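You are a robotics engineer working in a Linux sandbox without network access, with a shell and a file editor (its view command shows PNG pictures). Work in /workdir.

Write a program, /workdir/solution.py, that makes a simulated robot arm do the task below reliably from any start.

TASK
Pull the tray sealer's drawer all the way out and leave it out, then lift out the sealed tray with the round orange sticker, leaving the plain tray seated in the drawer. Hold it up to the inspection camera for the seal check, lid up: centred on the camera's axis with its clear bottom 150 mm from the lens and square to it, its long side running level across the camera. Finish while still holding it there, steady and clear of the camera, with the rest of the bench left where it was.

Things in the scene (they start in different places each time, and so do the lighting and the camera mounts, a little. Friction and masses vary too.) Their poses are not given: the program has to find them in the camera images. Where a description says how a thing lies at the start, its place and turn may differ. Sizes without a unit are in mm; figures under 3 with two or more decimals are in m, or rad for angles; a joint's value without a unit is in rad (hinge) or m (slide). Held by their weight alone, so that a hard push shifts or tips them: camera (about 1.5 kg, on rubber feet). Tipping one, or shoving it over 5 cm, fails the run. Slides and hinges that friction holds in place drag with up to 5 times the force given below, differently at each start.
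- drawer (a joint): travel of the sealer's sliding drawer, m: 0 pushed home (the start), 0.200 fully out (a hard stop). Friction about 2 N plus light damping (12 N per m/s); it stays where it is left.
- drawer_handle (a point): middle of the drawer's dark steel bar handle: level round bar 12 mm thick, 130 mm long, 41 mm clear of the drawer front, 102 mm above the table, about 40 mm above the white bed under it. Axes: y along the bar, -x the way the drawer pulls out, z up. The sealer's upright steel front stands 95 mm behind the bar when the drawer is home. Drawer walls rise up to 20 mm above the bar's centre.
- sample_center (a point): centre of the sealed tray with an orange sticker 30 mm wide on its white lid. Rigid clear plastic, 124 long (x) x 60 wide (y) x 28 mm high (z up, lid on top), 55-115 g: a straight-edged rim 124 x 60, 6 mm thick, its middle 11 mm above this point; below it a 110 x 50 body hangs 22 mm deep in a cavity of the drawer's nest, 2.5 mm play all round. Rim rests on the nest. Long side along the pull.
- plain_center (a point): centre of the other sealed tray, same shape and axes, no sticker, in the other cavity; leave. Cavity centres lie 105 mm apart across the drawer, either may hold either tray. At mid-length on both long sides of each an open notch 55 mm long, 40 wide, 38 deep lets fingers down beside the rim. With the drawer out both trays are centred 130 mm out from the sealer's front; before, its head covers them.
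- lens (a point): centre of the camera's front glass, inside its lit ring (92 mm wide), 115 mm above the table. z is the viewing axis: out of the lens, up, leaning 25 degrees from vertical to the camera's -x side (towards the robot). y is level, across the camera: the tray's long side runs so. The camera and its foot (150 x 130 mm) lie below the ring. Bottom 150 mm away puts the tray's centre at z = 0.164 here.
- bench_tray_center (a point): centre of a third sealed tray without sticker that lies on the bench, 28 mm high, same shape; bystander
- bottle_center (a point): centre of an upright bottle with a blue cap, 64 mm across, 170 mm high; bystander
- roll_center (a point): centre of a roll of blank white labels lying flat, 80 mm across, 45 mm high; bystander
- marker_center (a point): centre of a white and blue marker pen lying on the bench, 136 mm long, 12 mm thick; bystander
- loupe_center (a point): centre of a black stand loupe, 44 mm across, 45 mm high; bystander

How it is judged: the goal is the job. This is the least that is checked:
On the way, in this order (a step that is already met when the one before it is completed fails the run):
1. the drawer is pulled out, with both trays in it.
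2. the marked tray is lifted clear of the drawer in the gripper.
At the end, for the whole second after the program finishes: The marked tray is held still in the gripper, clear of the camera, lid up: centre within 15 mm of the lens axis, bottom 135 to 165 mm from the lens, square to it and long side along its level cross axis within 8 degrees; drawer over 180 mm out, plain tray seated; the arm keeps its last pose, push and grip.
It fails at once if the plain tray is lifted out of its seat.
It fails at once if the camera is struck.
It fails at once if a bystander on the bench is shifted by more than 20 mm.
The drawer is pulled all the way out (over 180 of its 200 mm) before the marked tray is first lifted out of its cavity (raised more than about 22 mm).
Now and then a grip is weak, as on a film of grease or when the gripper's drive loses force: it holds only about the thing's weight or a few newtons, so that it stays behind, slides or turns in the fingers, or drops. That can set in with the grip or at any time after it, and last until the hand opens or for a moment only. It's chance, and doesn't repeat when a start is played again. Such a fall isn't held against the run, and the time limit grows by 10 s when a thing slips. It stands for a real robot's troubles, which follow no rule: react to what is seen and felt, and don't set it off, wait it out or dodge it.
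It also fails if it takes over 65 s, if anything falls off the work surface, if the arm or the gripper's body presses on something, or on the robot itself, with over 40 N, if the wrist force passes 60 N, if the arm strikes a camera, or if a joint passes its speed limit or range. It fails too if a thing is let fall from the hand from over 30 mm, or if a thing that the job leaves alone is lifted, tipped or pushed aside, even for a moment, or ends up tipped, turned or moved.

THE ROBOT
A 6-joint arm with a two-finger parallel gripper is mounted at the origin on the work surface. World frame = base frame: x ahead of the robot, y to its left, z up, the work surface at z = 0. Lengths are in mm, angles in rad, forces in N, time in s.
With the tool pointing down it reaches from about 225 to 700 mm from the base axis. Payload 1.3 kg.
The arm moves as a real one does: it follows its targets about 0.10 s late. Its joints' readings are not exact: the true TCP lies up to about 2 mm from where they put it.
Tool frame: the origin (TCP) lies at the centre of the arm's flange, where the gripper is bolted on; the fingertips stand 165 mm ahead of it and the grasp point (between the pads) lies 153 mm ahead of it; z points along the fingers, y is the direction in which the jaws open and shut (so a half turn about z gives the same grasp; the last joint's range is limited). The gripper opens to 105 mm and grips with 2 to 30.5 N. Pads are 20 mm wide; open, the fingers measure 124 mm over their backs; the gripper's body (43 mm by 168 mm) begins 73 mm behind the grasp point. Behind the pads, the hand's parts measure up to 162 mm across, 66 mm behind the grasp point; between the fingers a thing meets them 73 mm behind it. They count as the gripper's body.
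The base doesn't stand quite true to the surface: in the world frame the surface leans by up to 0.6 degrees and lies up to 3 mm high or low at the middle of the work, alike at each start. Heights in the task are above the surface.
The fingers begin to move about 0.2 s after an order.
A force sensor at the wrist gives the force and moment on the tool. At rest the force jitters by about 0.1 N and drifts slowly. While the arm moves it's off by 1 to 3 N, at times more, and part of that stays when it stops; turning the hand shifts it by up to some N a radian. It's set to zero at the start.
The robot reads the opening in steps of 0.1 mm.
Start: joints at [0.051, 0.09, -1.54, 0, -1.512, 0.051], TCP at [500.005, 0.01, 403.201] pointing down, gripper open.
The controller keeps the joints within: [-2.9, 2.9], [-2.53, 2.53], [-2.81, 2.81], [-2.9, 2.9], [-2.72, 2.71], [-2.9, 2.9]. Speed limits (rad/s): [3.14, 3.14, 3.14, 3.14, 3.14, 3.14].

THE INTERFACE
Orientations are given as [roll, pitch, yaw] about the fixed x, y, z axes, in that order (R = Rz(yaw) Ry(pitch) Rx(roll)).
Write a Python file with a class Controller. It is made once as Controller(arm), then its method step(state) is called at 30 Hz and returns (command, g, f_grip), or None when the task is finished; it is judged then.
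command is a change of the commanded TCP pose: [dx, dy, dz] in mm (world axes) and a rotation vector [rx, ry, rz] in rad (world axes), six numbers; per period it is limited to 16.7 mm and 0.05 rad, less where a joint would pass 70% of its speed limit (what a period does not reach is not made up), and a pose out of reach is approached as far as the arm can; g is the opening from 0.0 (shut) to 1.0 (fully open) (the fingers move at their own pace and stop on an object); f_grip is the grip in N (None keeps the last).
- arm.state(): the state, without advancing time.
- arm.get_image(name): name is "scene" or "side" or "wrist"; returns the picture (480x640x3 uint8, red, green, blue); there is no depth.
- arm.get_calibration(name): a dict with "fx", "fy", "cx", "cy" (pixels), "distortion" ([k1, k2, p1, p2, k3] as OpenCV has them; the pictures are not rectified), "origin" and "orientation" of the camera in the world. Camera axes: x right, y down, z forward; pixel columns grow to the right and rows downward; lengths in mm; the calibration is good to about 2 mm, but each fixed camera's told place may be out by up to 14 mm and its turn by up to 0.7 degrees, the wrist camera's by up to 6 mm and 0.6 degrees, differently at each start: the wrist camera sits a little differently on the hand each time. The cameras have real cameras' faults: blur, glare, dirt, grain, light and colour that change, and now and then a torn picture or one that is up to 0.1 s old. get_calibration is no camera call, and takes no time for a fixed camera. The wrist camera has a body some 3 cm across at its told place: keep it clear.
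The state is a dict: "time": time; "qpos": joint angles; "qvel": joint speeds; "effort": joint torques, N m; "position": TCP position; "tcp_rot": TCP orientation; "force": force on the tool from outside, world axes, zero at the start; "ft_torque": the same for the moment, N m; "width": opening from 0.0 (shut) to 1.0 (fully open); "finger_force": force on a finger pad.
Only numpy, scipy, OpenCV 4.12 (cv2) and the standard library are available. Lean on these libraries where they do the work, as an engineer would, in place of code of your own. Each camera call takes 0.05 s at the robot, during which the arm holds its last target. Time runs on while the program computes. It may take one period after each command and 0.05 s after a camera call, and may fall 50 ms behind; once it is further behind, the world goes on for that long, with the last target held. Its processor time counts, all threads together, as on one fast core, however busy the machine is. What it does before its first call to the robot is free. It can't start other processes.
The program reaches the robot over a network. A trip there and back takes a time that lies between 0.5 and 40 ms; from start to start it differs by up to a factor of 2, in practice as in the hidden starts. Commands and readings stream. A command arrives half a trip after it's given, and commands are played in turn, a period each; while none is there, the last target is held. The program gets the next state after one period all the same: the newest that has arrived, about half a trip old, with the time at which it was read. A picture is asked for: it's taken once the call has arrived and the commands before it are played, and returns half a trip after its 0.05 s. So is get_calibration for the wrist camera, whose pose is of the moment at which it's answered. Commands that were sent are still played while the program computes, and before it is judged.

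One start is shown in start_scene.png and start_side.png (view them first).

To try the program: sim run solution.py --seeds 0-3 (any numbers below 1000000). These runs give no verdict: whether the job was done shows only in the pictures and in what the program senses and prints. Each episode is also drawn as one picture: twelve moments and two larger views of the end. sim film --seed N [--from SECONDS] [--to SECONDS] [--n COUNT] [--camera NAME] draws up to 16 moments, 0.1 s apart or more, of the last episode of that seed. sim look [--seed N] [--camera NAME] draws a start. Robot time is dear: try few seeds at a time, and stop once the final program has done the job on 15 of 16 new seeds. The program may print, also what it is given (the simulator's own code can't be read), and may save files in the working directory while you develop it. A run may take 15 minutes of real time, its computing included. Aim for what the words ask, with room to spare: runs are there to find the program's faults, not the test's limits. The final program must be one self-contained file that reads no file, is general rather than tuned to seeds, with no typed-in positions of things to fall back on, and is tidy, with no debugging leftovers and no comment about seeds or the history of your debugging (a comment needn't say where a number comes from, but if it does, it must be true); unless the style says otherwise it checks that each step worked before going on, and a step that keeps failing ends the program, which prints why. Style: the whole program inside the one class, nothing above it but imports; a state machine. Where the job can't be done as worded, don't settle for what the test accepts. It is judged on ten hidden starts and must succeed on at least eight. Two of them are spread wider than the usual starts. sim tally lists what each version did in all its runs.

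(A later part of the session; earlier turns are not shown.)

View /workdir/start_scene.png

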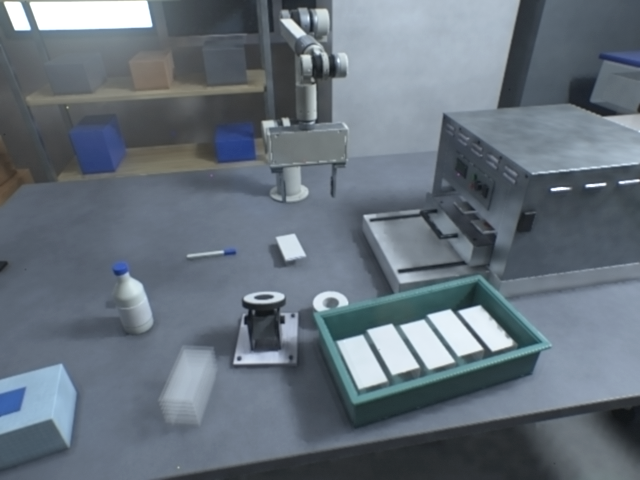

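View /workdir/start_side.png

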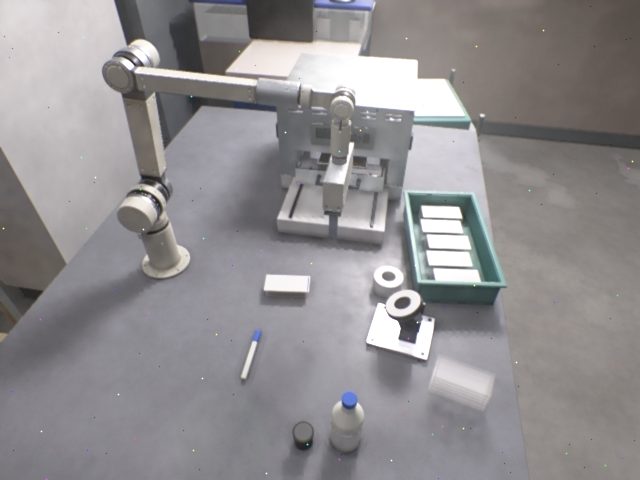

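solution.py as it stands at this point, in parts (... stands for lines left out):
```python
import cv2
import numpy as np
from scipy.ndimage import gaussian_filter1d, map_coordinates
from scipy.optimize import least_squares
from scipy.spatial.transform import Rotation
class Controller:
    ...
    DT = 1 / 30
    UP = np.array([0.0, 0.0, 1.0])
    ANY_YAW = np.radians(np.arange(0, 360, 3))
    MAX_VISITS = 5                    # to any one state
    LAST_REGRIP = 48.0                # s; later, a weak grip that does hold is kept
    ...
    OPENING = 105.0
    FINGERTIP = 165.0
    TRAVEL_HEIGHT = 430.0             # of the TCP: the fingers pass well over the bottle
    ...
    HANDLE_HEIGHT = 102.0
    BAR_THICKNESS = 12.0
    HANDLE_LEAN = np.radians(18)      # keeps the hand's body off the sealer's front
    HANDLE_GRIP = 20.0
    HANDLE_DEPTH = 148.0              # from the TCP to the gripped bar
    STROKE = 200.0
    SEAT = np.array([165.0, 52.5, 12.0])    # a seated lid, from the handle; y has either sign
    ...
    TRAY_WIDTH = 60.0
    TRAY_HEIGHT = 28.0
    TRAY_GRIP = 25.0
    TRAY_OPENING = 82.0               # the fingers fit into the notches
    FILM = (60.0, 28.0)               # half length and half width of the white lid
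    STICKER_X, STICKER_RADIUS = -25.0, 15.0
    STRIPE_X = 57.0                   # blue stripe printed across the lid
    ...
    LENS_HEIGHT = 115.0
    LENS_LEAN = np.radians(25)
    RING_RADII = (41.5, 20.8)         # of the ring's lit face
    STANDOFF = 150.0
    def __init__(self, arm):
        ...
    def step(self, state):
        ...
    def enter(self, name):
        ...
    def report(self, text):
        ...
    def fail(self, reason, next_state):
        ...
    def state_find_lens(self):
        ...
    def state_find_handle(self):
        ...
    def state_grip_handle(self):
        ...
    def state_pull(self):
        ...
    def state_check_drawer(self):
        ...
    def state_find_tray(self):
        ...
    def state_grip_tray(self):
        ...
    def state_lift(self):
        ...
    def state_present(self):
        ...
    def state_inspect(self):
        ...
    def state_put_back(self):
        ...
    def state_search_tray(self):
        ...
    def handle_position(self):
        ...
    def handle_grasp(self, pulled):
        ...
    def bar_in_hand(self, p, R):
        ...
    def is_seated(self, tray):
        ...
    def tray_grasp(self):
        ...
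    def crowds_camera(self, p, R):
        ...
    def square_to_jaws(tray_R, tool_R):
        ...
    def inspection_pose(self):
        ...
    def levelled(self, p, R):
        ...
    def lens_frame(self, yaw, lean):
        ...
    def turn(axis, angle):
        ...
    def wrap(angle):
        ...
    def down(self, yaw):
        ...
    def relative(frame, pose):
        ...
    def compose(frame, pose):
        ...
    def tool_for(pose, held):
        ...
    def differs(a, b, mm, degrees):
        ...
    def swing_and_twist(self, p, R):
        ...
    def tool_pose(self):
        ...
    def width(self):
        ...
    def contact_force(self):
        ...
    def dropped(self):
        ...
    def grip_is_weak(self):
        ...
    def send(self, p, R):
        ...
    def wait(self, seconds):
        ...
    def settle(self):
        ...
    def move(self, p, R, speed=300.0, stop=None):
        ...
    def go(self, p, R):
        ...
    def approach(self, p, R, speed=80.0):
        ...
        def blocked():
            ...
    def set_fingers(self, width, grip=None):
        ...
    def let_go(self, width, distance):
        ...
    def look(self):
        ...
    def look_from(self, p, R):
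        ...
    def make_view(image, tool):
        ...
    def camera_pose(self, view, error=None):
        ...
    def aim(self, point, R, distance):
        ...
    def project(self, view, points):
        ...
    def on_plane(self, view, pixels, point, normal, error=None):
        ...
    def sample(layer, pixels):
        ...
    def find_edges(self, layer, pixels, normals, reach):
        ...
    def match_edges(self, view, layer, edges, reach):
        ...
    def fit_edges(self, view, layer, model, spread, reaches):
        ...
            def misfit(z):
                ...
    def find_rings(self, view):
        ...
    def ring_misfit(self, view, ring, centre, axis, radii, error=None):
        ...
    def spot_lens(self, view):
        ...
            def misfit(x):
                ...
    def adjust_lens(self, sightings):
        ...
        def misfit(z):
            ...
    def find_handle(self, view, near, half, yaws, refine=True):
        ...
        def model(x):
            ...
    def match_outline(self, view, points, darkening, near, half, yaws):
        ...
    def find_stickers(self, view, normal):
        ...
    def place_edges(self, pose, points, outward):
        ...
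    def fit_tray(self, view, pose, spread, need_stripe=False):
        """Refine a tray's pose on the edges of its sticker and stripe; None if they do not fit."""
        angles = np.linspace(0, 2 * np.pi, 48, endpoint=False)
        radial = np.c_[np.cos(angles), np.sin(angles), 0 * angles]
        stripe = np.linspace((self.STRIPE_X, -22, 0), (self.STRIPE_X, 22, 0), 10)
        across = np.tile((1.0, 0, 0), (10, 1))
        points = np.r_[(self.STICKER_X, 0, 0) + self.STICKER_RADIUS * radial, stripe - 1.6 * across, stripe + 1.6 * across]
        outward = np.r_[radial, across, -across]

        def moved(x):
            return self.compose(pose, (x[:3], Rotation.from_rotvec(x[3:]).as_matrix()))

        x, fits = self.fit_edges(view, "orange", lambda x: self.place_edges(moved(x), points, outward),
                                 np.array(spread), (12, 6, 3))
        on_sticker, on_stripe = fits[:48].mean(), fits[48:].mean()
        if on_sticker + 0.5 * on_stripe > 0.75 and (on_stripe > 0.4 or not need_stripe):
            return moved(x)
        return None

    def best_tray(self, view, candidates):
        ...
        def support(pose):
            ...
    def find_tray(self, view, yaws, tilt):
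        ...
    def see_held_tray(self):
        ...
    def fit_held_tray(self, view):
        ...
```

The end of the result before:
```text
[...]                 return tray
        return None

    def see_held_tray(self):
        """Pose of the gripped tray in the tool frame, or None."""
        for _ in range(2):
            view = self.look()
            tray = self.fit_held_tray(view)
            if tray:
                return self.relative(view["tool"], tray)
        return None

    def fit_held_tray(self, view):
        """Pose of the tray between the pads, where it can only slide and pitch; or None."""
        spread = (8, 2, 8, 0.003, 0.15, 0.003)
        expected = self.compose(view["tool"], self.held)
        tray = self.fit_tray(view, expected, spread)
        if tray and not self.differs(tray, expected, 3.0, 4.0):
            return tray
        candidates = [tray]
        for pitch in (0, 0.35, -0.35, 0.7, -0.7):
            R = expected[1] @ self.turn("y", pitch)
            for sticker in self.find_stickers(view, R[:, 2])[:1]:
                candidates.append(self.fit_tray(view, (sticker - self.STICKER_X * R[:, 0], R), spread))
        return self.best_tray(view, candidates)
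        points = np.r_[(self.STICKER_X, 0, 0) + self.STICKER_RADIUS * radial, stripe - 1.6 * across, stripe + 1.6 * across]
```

```bash
cd /workdir; python3 - <<'E'
s=open('solution.py').read()
s=s.replace('''        points = np.r_[(self.STICKER_X, 0, 0) + self.STICKER_RADIUS * radial, stripe - 1.6 * across, stripe + 1.6 * across]
''','''        sticker = (self.STICKER_X, 0, 0) + self.STICKER_RADIUS * radial
        points = np.r_[sticker, stripe - 1.6 * across, stripe + 1.6 * across]
''')
open('solution.py','w').write(s)
E
sim run solution.py --seeds 1000-1007 > f1.txt; grep -e '^seed' -e peaks -e problem -e done -e stopped -e rror f1.txt
```

```text
seed 1000: ran (31.85 s, 0.17 s of it while the program computed)
  peaks (forces smoothed over 0.04 s; joint_speed as a share of its limit): {'wrist_N': 17.17, 'joint_speed': 0.54}
     30.5 s  done
seed 1001: ran (34.05 s, 0.1 s of it while the program computed)
  peaks (forces smoothed over 0.04 s; joint_speed as a share of its limit): {'wrist_N': 16.77, 'joint_speed': 0.5}
     32.7 s  done
seed 1002: ran (31.82 s, 0.22 s of it while the program computed)
  peaks (forces smoothed over 0.04 s; joint_speed as a share of its limit): {'wrist_N': 16.05, 'joint_speed': 0.49}
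     30.5 s  done
seed 1003: ran (31.93 s, 0.39 s of it while the program computed)
  peaks (forces smoothed over 0.04 s; joint_speed as a share of its limit): {'wrist_N': 16.33, 'joint_speed': 0.53}
     30.6 s  done
seed 1004: ran (31.69 s, 0.23 s of it while the program computed)
  peaks (forces smoothed over 0.04 s; joint_speed as a share of its limit): {'wrist_N': 17.44, 'joint_speed': 0.52}
     30.3 s  done
seed 1005: ran (30.93 s, 0.38 s of it while the program computed)
  peaks (forces smoothed over 0.04 s; joint_speed as a share of its limit): {'wrist_N': 17.73, 'joint_speed': 0.53}
     29.6 s  done
seed 1006: ran (31.62 s, 0.43 s of it while the program computed)
  peaks (forces smoothed over 0.04 s; joint_speed as a share of its limit): {'wrist_N': 14.97, 'joint_speed': 0.52}
     30.2 s  done
seed 1007: ran (31.86 s, 0.23 s of it while the program computed)
  peaks (forces smoothed over 0.04 s; joint_speed as a share of its limit): {'wrist_N': 13.96, 'joint_speed': 0.56}
     30.5 s  done
seed 1000 drawn, picture: /workdir/pics/film_49_1000.png
seed 1001 drawn, picture: /workdir/pics/film_49_1001.png
seed 1002 drawn, picture: /workdir/pics/film_49_1002.png
seed 1003 drawn, picture: /workdir/pics/film_49_1003.png
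seed 1004 drawn, picture: /workdir/pics/film_49_1004.png
seed 1005 drawn, picture: /workdir/pics/film_49_1005.png
seed 1006 drawn, picture: /workdir/pics/film_49_1006.png
seed 1007 drawn, picture: /workdir/pics/film_49_1007.png
```

```bash
cd /workdir; sim run solution.py --seeds 1008-1015 > f2.txt; grep -e '^seed.*:.*s' -e peaks -e problem -e done -e stopped -e rror f2.txt | grep -v drawn; grep -A14 'seed 1001: ' f1.txt
python3 - <<'E'
import cv2,glob,numpy as np
ims=[cv2.resize(cv2.imread(glob.glob(f'pics/film_*_{s}.png')[0])[675:],(960,366),interpolation=cv2.INTER_AREA) for s in range(1000,1016)]
for n,k in(('m',0),('n',8)): cv2.imwrite(n+'.png',np.vstack([np.hstack(ims[i:i+2]) for i in range(k,k+8,2)]))
E
```

View /workdir/m.png

View /workdir/n.png

```text
seed 1008: ran (32.22 s, 0.09 s of it while the program computed)
  peaks (forces smoothed over 0.04 s; joint_speed as a share of its limit): {'wrist_N': 18.16, 'joint_speed': 0.51}
     30.9 s  done
seed 1009: ran (32.04 s, 0.23 s of it while the program computed)
  peaks (forces smoothed over 0.04 s; joint_speed as a share of its limit): {'wrist_N': 17.48, 'joint_speed': 0.56}
     30.7 s  done
seed 1010: ran (32.64 s, 0.21 s of it while the program computed)
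  peaks (forces smoothed over 0.04 s; joint_speed as a share of its limit): {'wrist_N': 12.28, 'joint_speed': 0.52}
     31.3 s  done
seed 1011: ran (30.86 s, 0.36 s of it while the program computed)
  peaks (forces smoothed over 0.04 s; joint_speed as a share of its limit): {'wrist_N': 10.4, 'joint_speed': 0.54}
     29.5 s  done
seed 1012: ran (33.53 s, 0.34 s of it while the program computed)
  peaks (forces smoothed over 0.04 s; joint_speed as a share of its limit): {'wrist_N': 13.79, 'joint_speed': 0.52}
     32.2 s  done
seed 1013: ran (31.7 s, 0.27 s of it while the program computed)
  peaks (forces smoothed over 0.04 s; joint_speed as a share of its limit): {'wrist_N': 15.37, 'joint_speed': 0.54}
     30.3 s  done
seed 1014: ran (31.59 s, 0.31 s of it while the program computed)
  peaks (forces smoothed over 0.04 s; joint_speed as a share of its limit): {'wrist_N': 12.58, 'joint_speed': 0.51}
     30.2 s  done
seed 1015: ran (31.47 s, 0.43 s of it while the program computed)
  peaks (forces smoothed over 0.04 s; joint_speed as a share of its limit): {'wrist_N': 16.52, 'joint_speed': 0.54}
     30.1 s  done
seed 1001: ran (34.05 s, 0.1 s of it while the program computed)
  peaks (forces smoothed over 0.04 s; joint_speed as a share of its limit): {'wrist_N': 16.77, 'joint_speed': 0.5}
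  printed:
      0.0 s  find_lens
     10.0 s  find_handle
     13.8 s  grip_handle
     16.5 s  pull
     21.0 s  find_tray
     23.4 s  grip_tray
     26.9 s  lift
     28.7 s  present
     32.0 s  inspect
     32.7 s  done
seed 1002: ran (31.82 s, 0.22 s of it while the program computed)
  peaks (forces smoothed over 0.04 s; joint_speed as a share of its limit): {'wrist_N': 16.05, 'joint_speed': 0.49}
```

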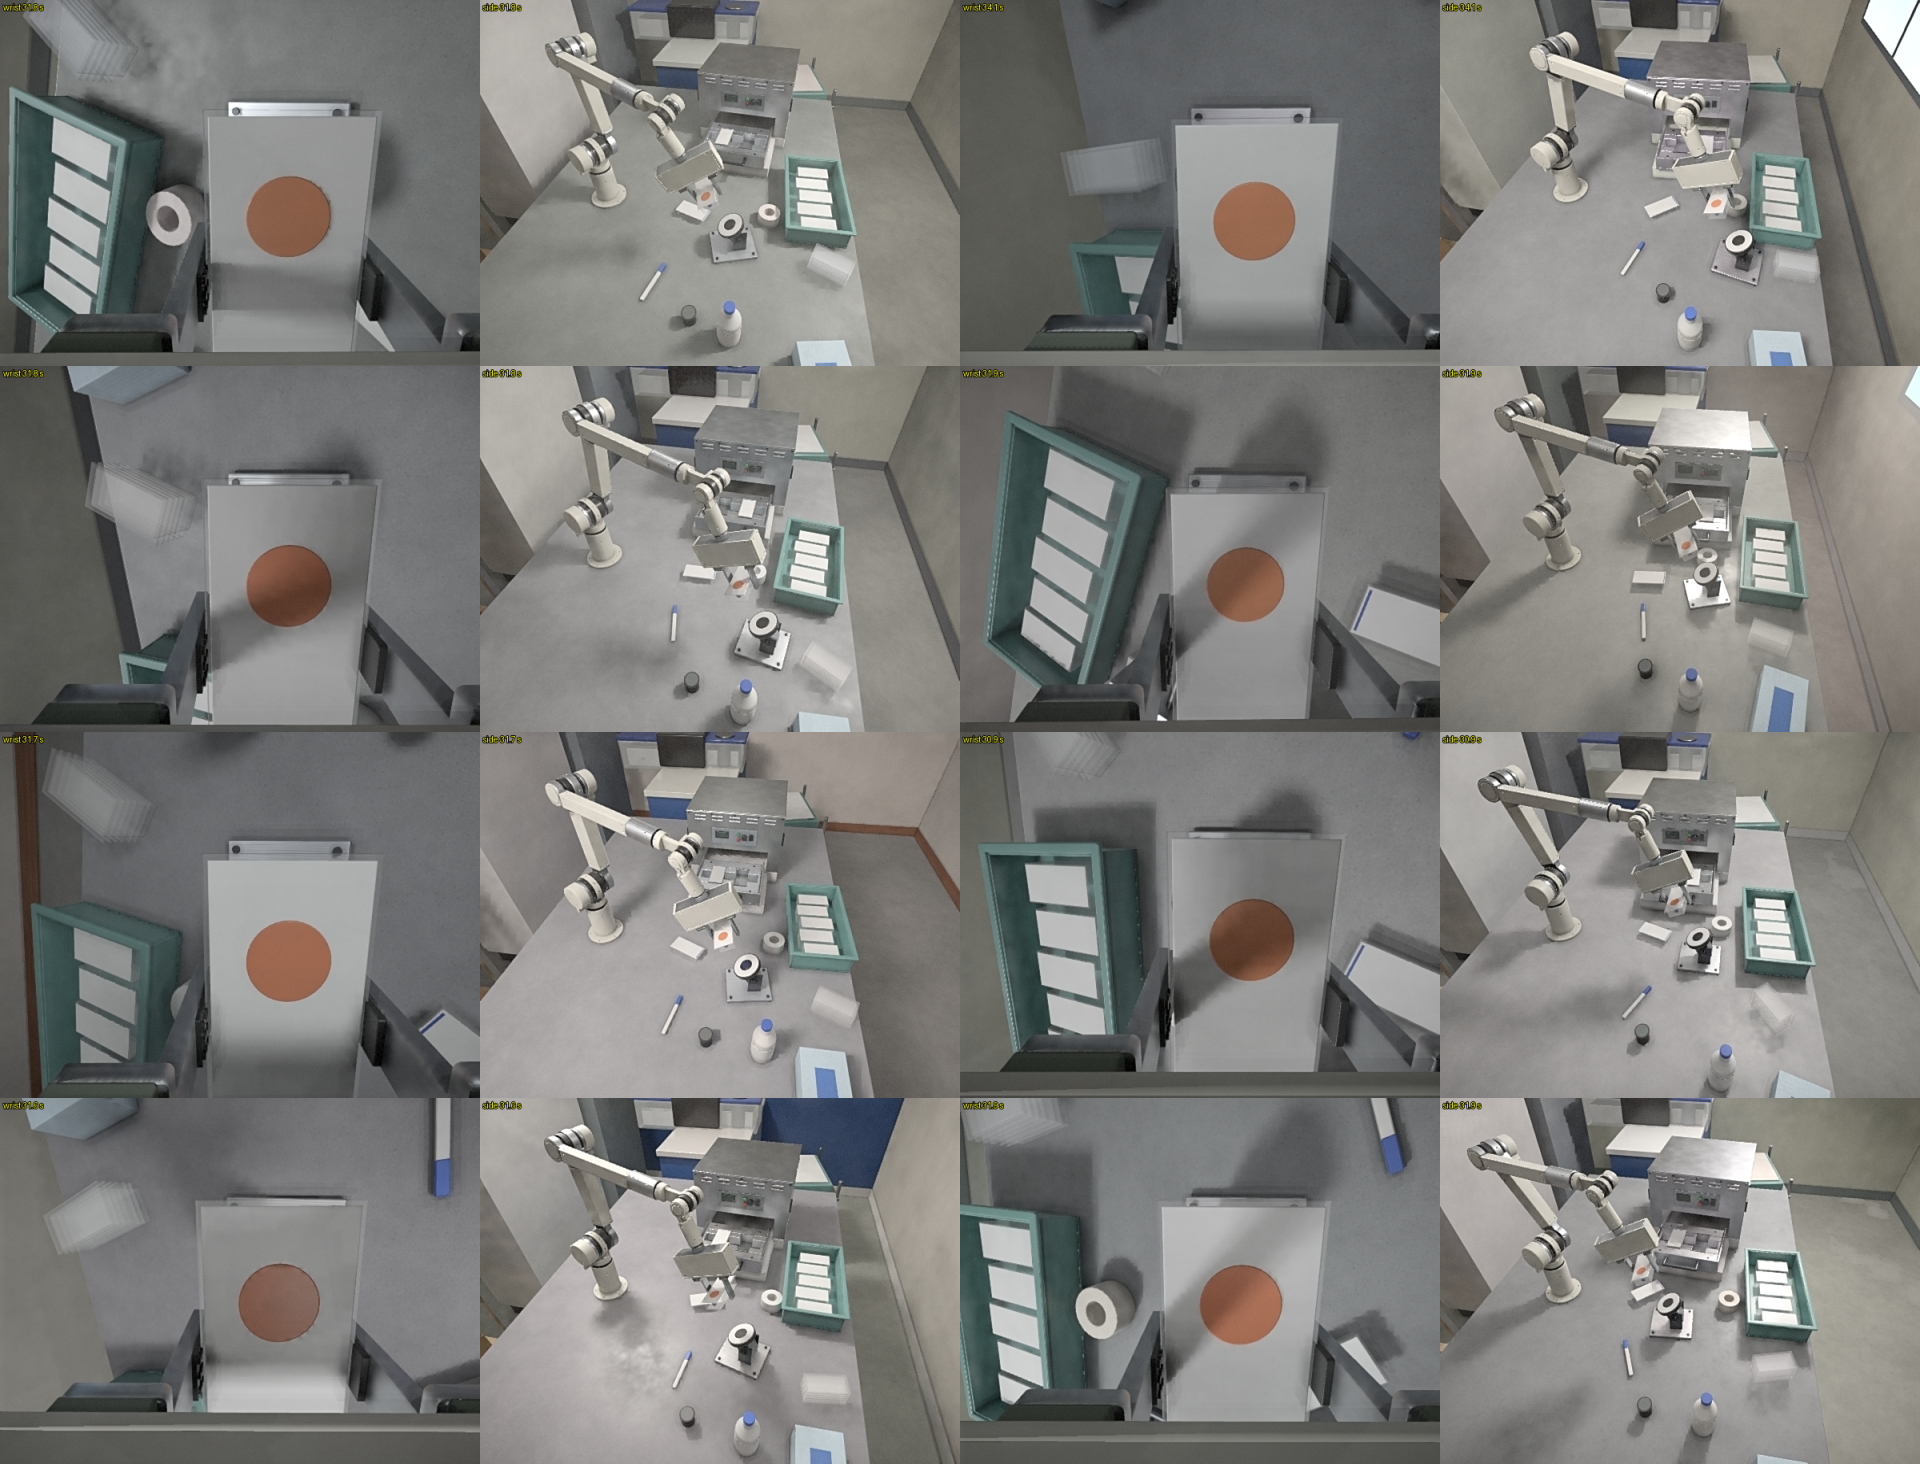

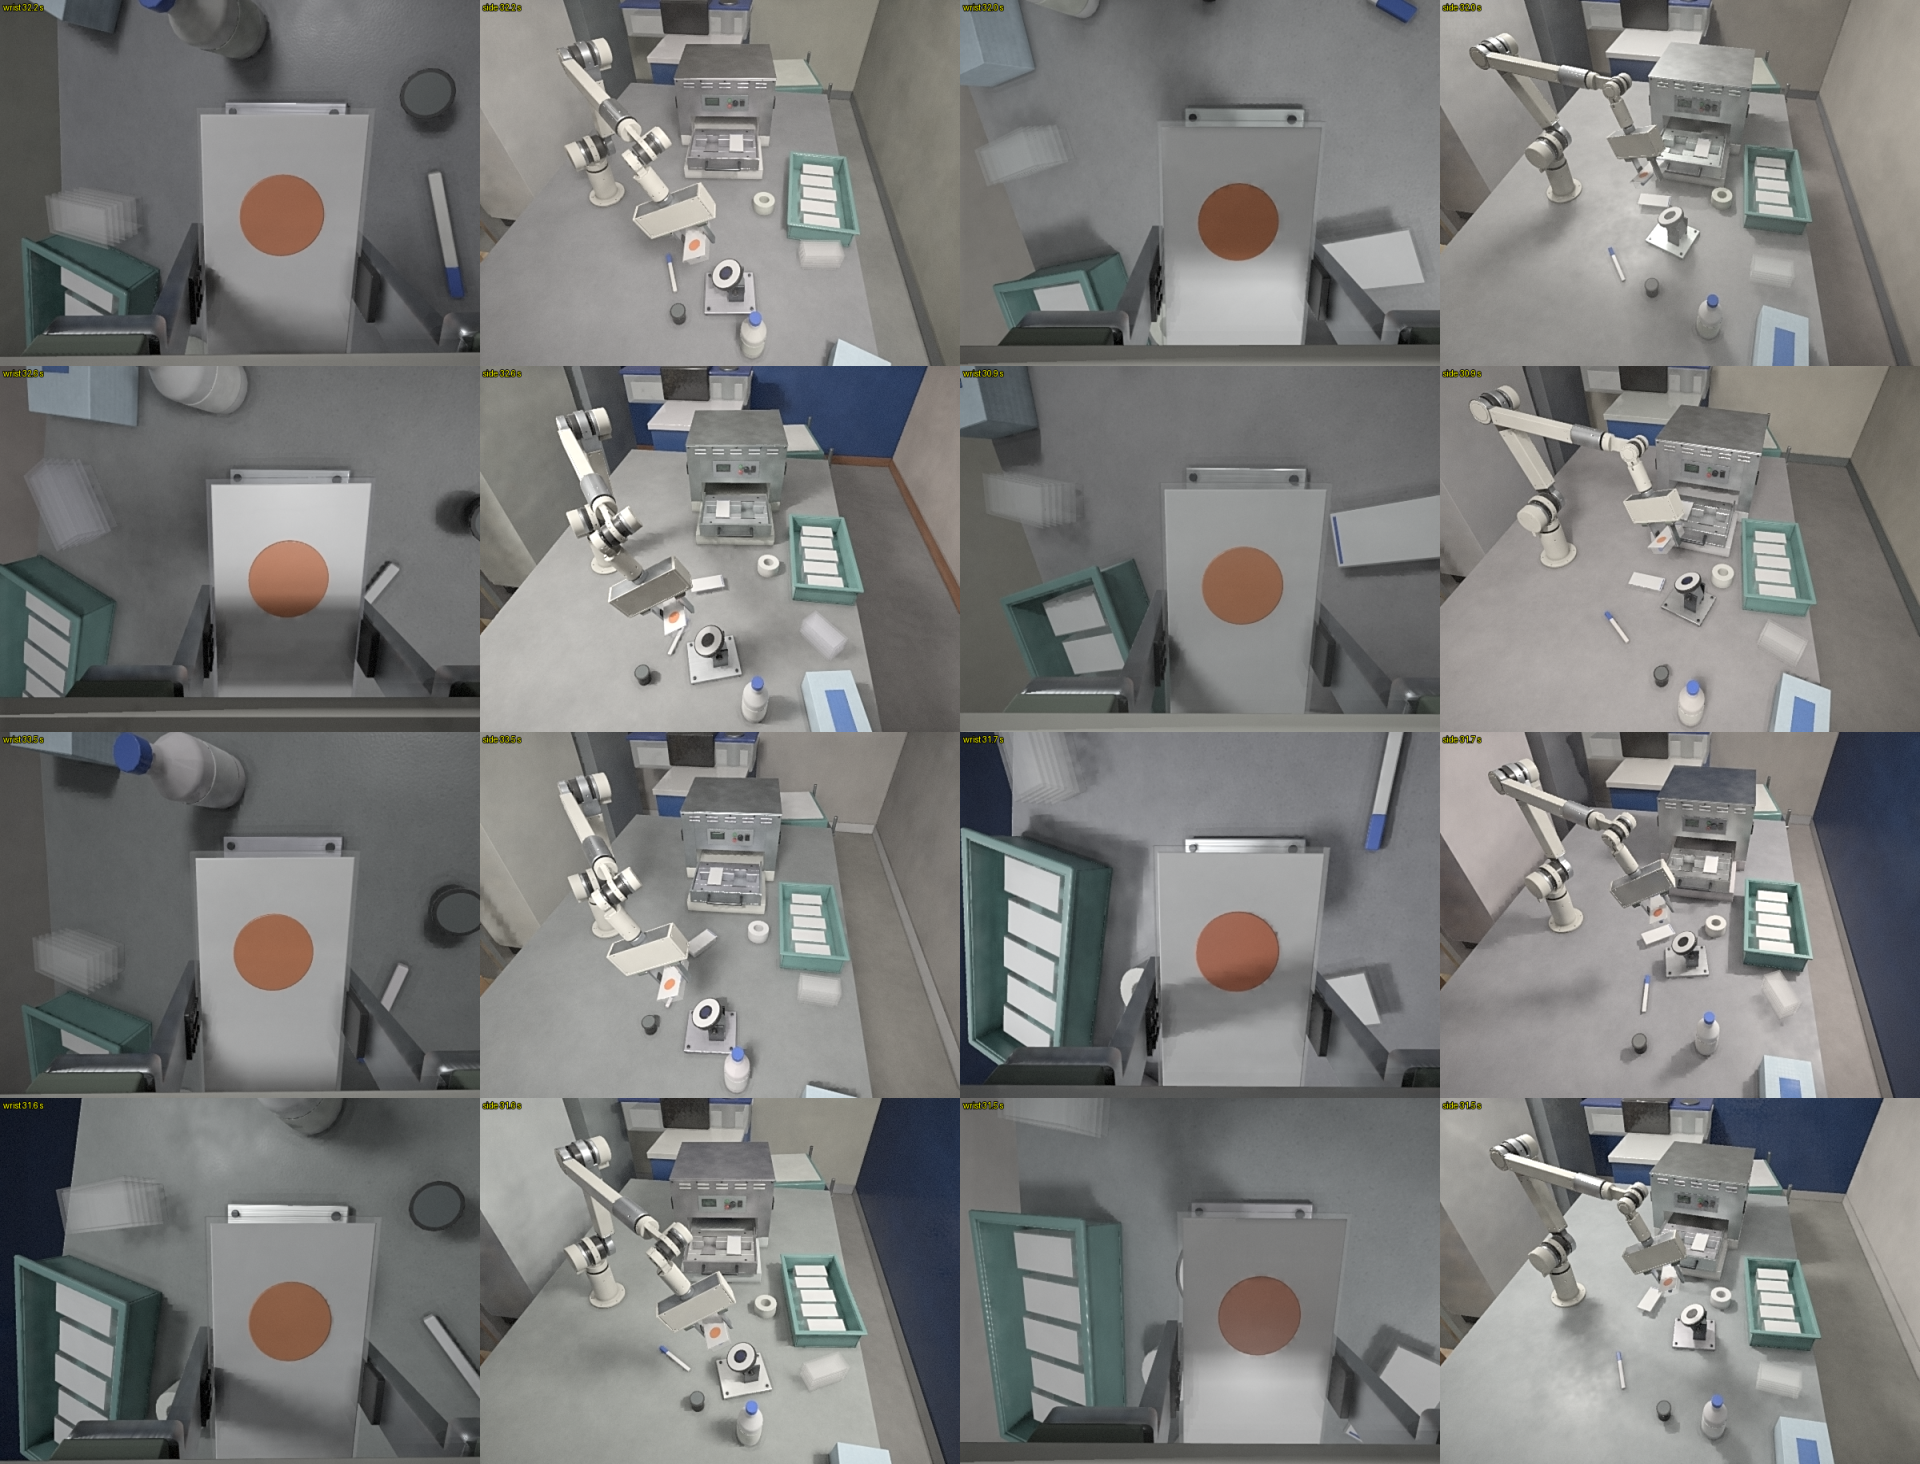

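```bash
cd /workdir; sim tally | tail -40; grep -n -i -e seed -e debug -e 'open(' -e pickle solution.py; grep -c problem f1.txt f2.txt
```

```text
versions 1-9: 24 runs
version 10, dbgf.py: 1 runs, on seeds 20; peak wrist force 17 N, highest fall 0 mm, largest shift of a thing to be left alone 0 mm
version 11, dbgf.py: 1 runs, on seeds 21; peak wrist force 14 N, highest fall 0 mm, largest shift of a thing to be left alone 0 mm
version 12, dbgf.py: 1 runs, on seeds 22; peak wrist force 13 N, highest fall 29 mm, largest shift of a thing to be left alone 0 mm
version 13, dbgf.py: 1 runs, on seeds 23; peak wrist force 15 N, highest fall 5 mm, largest shift of a thing to be left alone 0 mm
version 14, dbgf.py: 1 runs, on seeds 24; peak wrist force 15 N, highest fall 0 mm, largest shift of a thing to be left alone 0 mm
version 15, dbgf.py: 3 runs, on seeds 25-27; peak wrist force 17 N, highest fall 150 mm, largest shift of a thing to be left alone 14 mm
version 16, dbgf.py: 2 runs, on seeds 25-26; peak wrist force 16 N, highest fall 189 mm, largest shift of a thing to be left alone 45 mm
version 17, dbgf.py: 1 runs, on seeds 28; peak wrist force 13 N, highest fall 143 mm, largest shift of a thing to be left alone 7 mm
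version 18, dbgf.py: 1 runs, on seeds 25; peak wrist force 16 N, highest fall 160 mm, largest shift of a thing to be left alone 4 mm
version 19, dbg.py: 4 runs, on seeds 30-33; peak wrist force 17 N, highest fall 0 mm, largest shift of a thing to be left alone 0 mm
version 20, dbgf.py: 1 runs, on seeds 25; peak wrist force 16 N, highest fall 189 mm, largest shift of a thing to be left alone 8 mm
version 21, solution.py as it stands: 16 runs, on seeds 1000-1015; peak wrist force 18 N, highest fall 0 mm, largest shift of a thing to be left alone 0 mm
f1.txt:0
f2.txt:0
```

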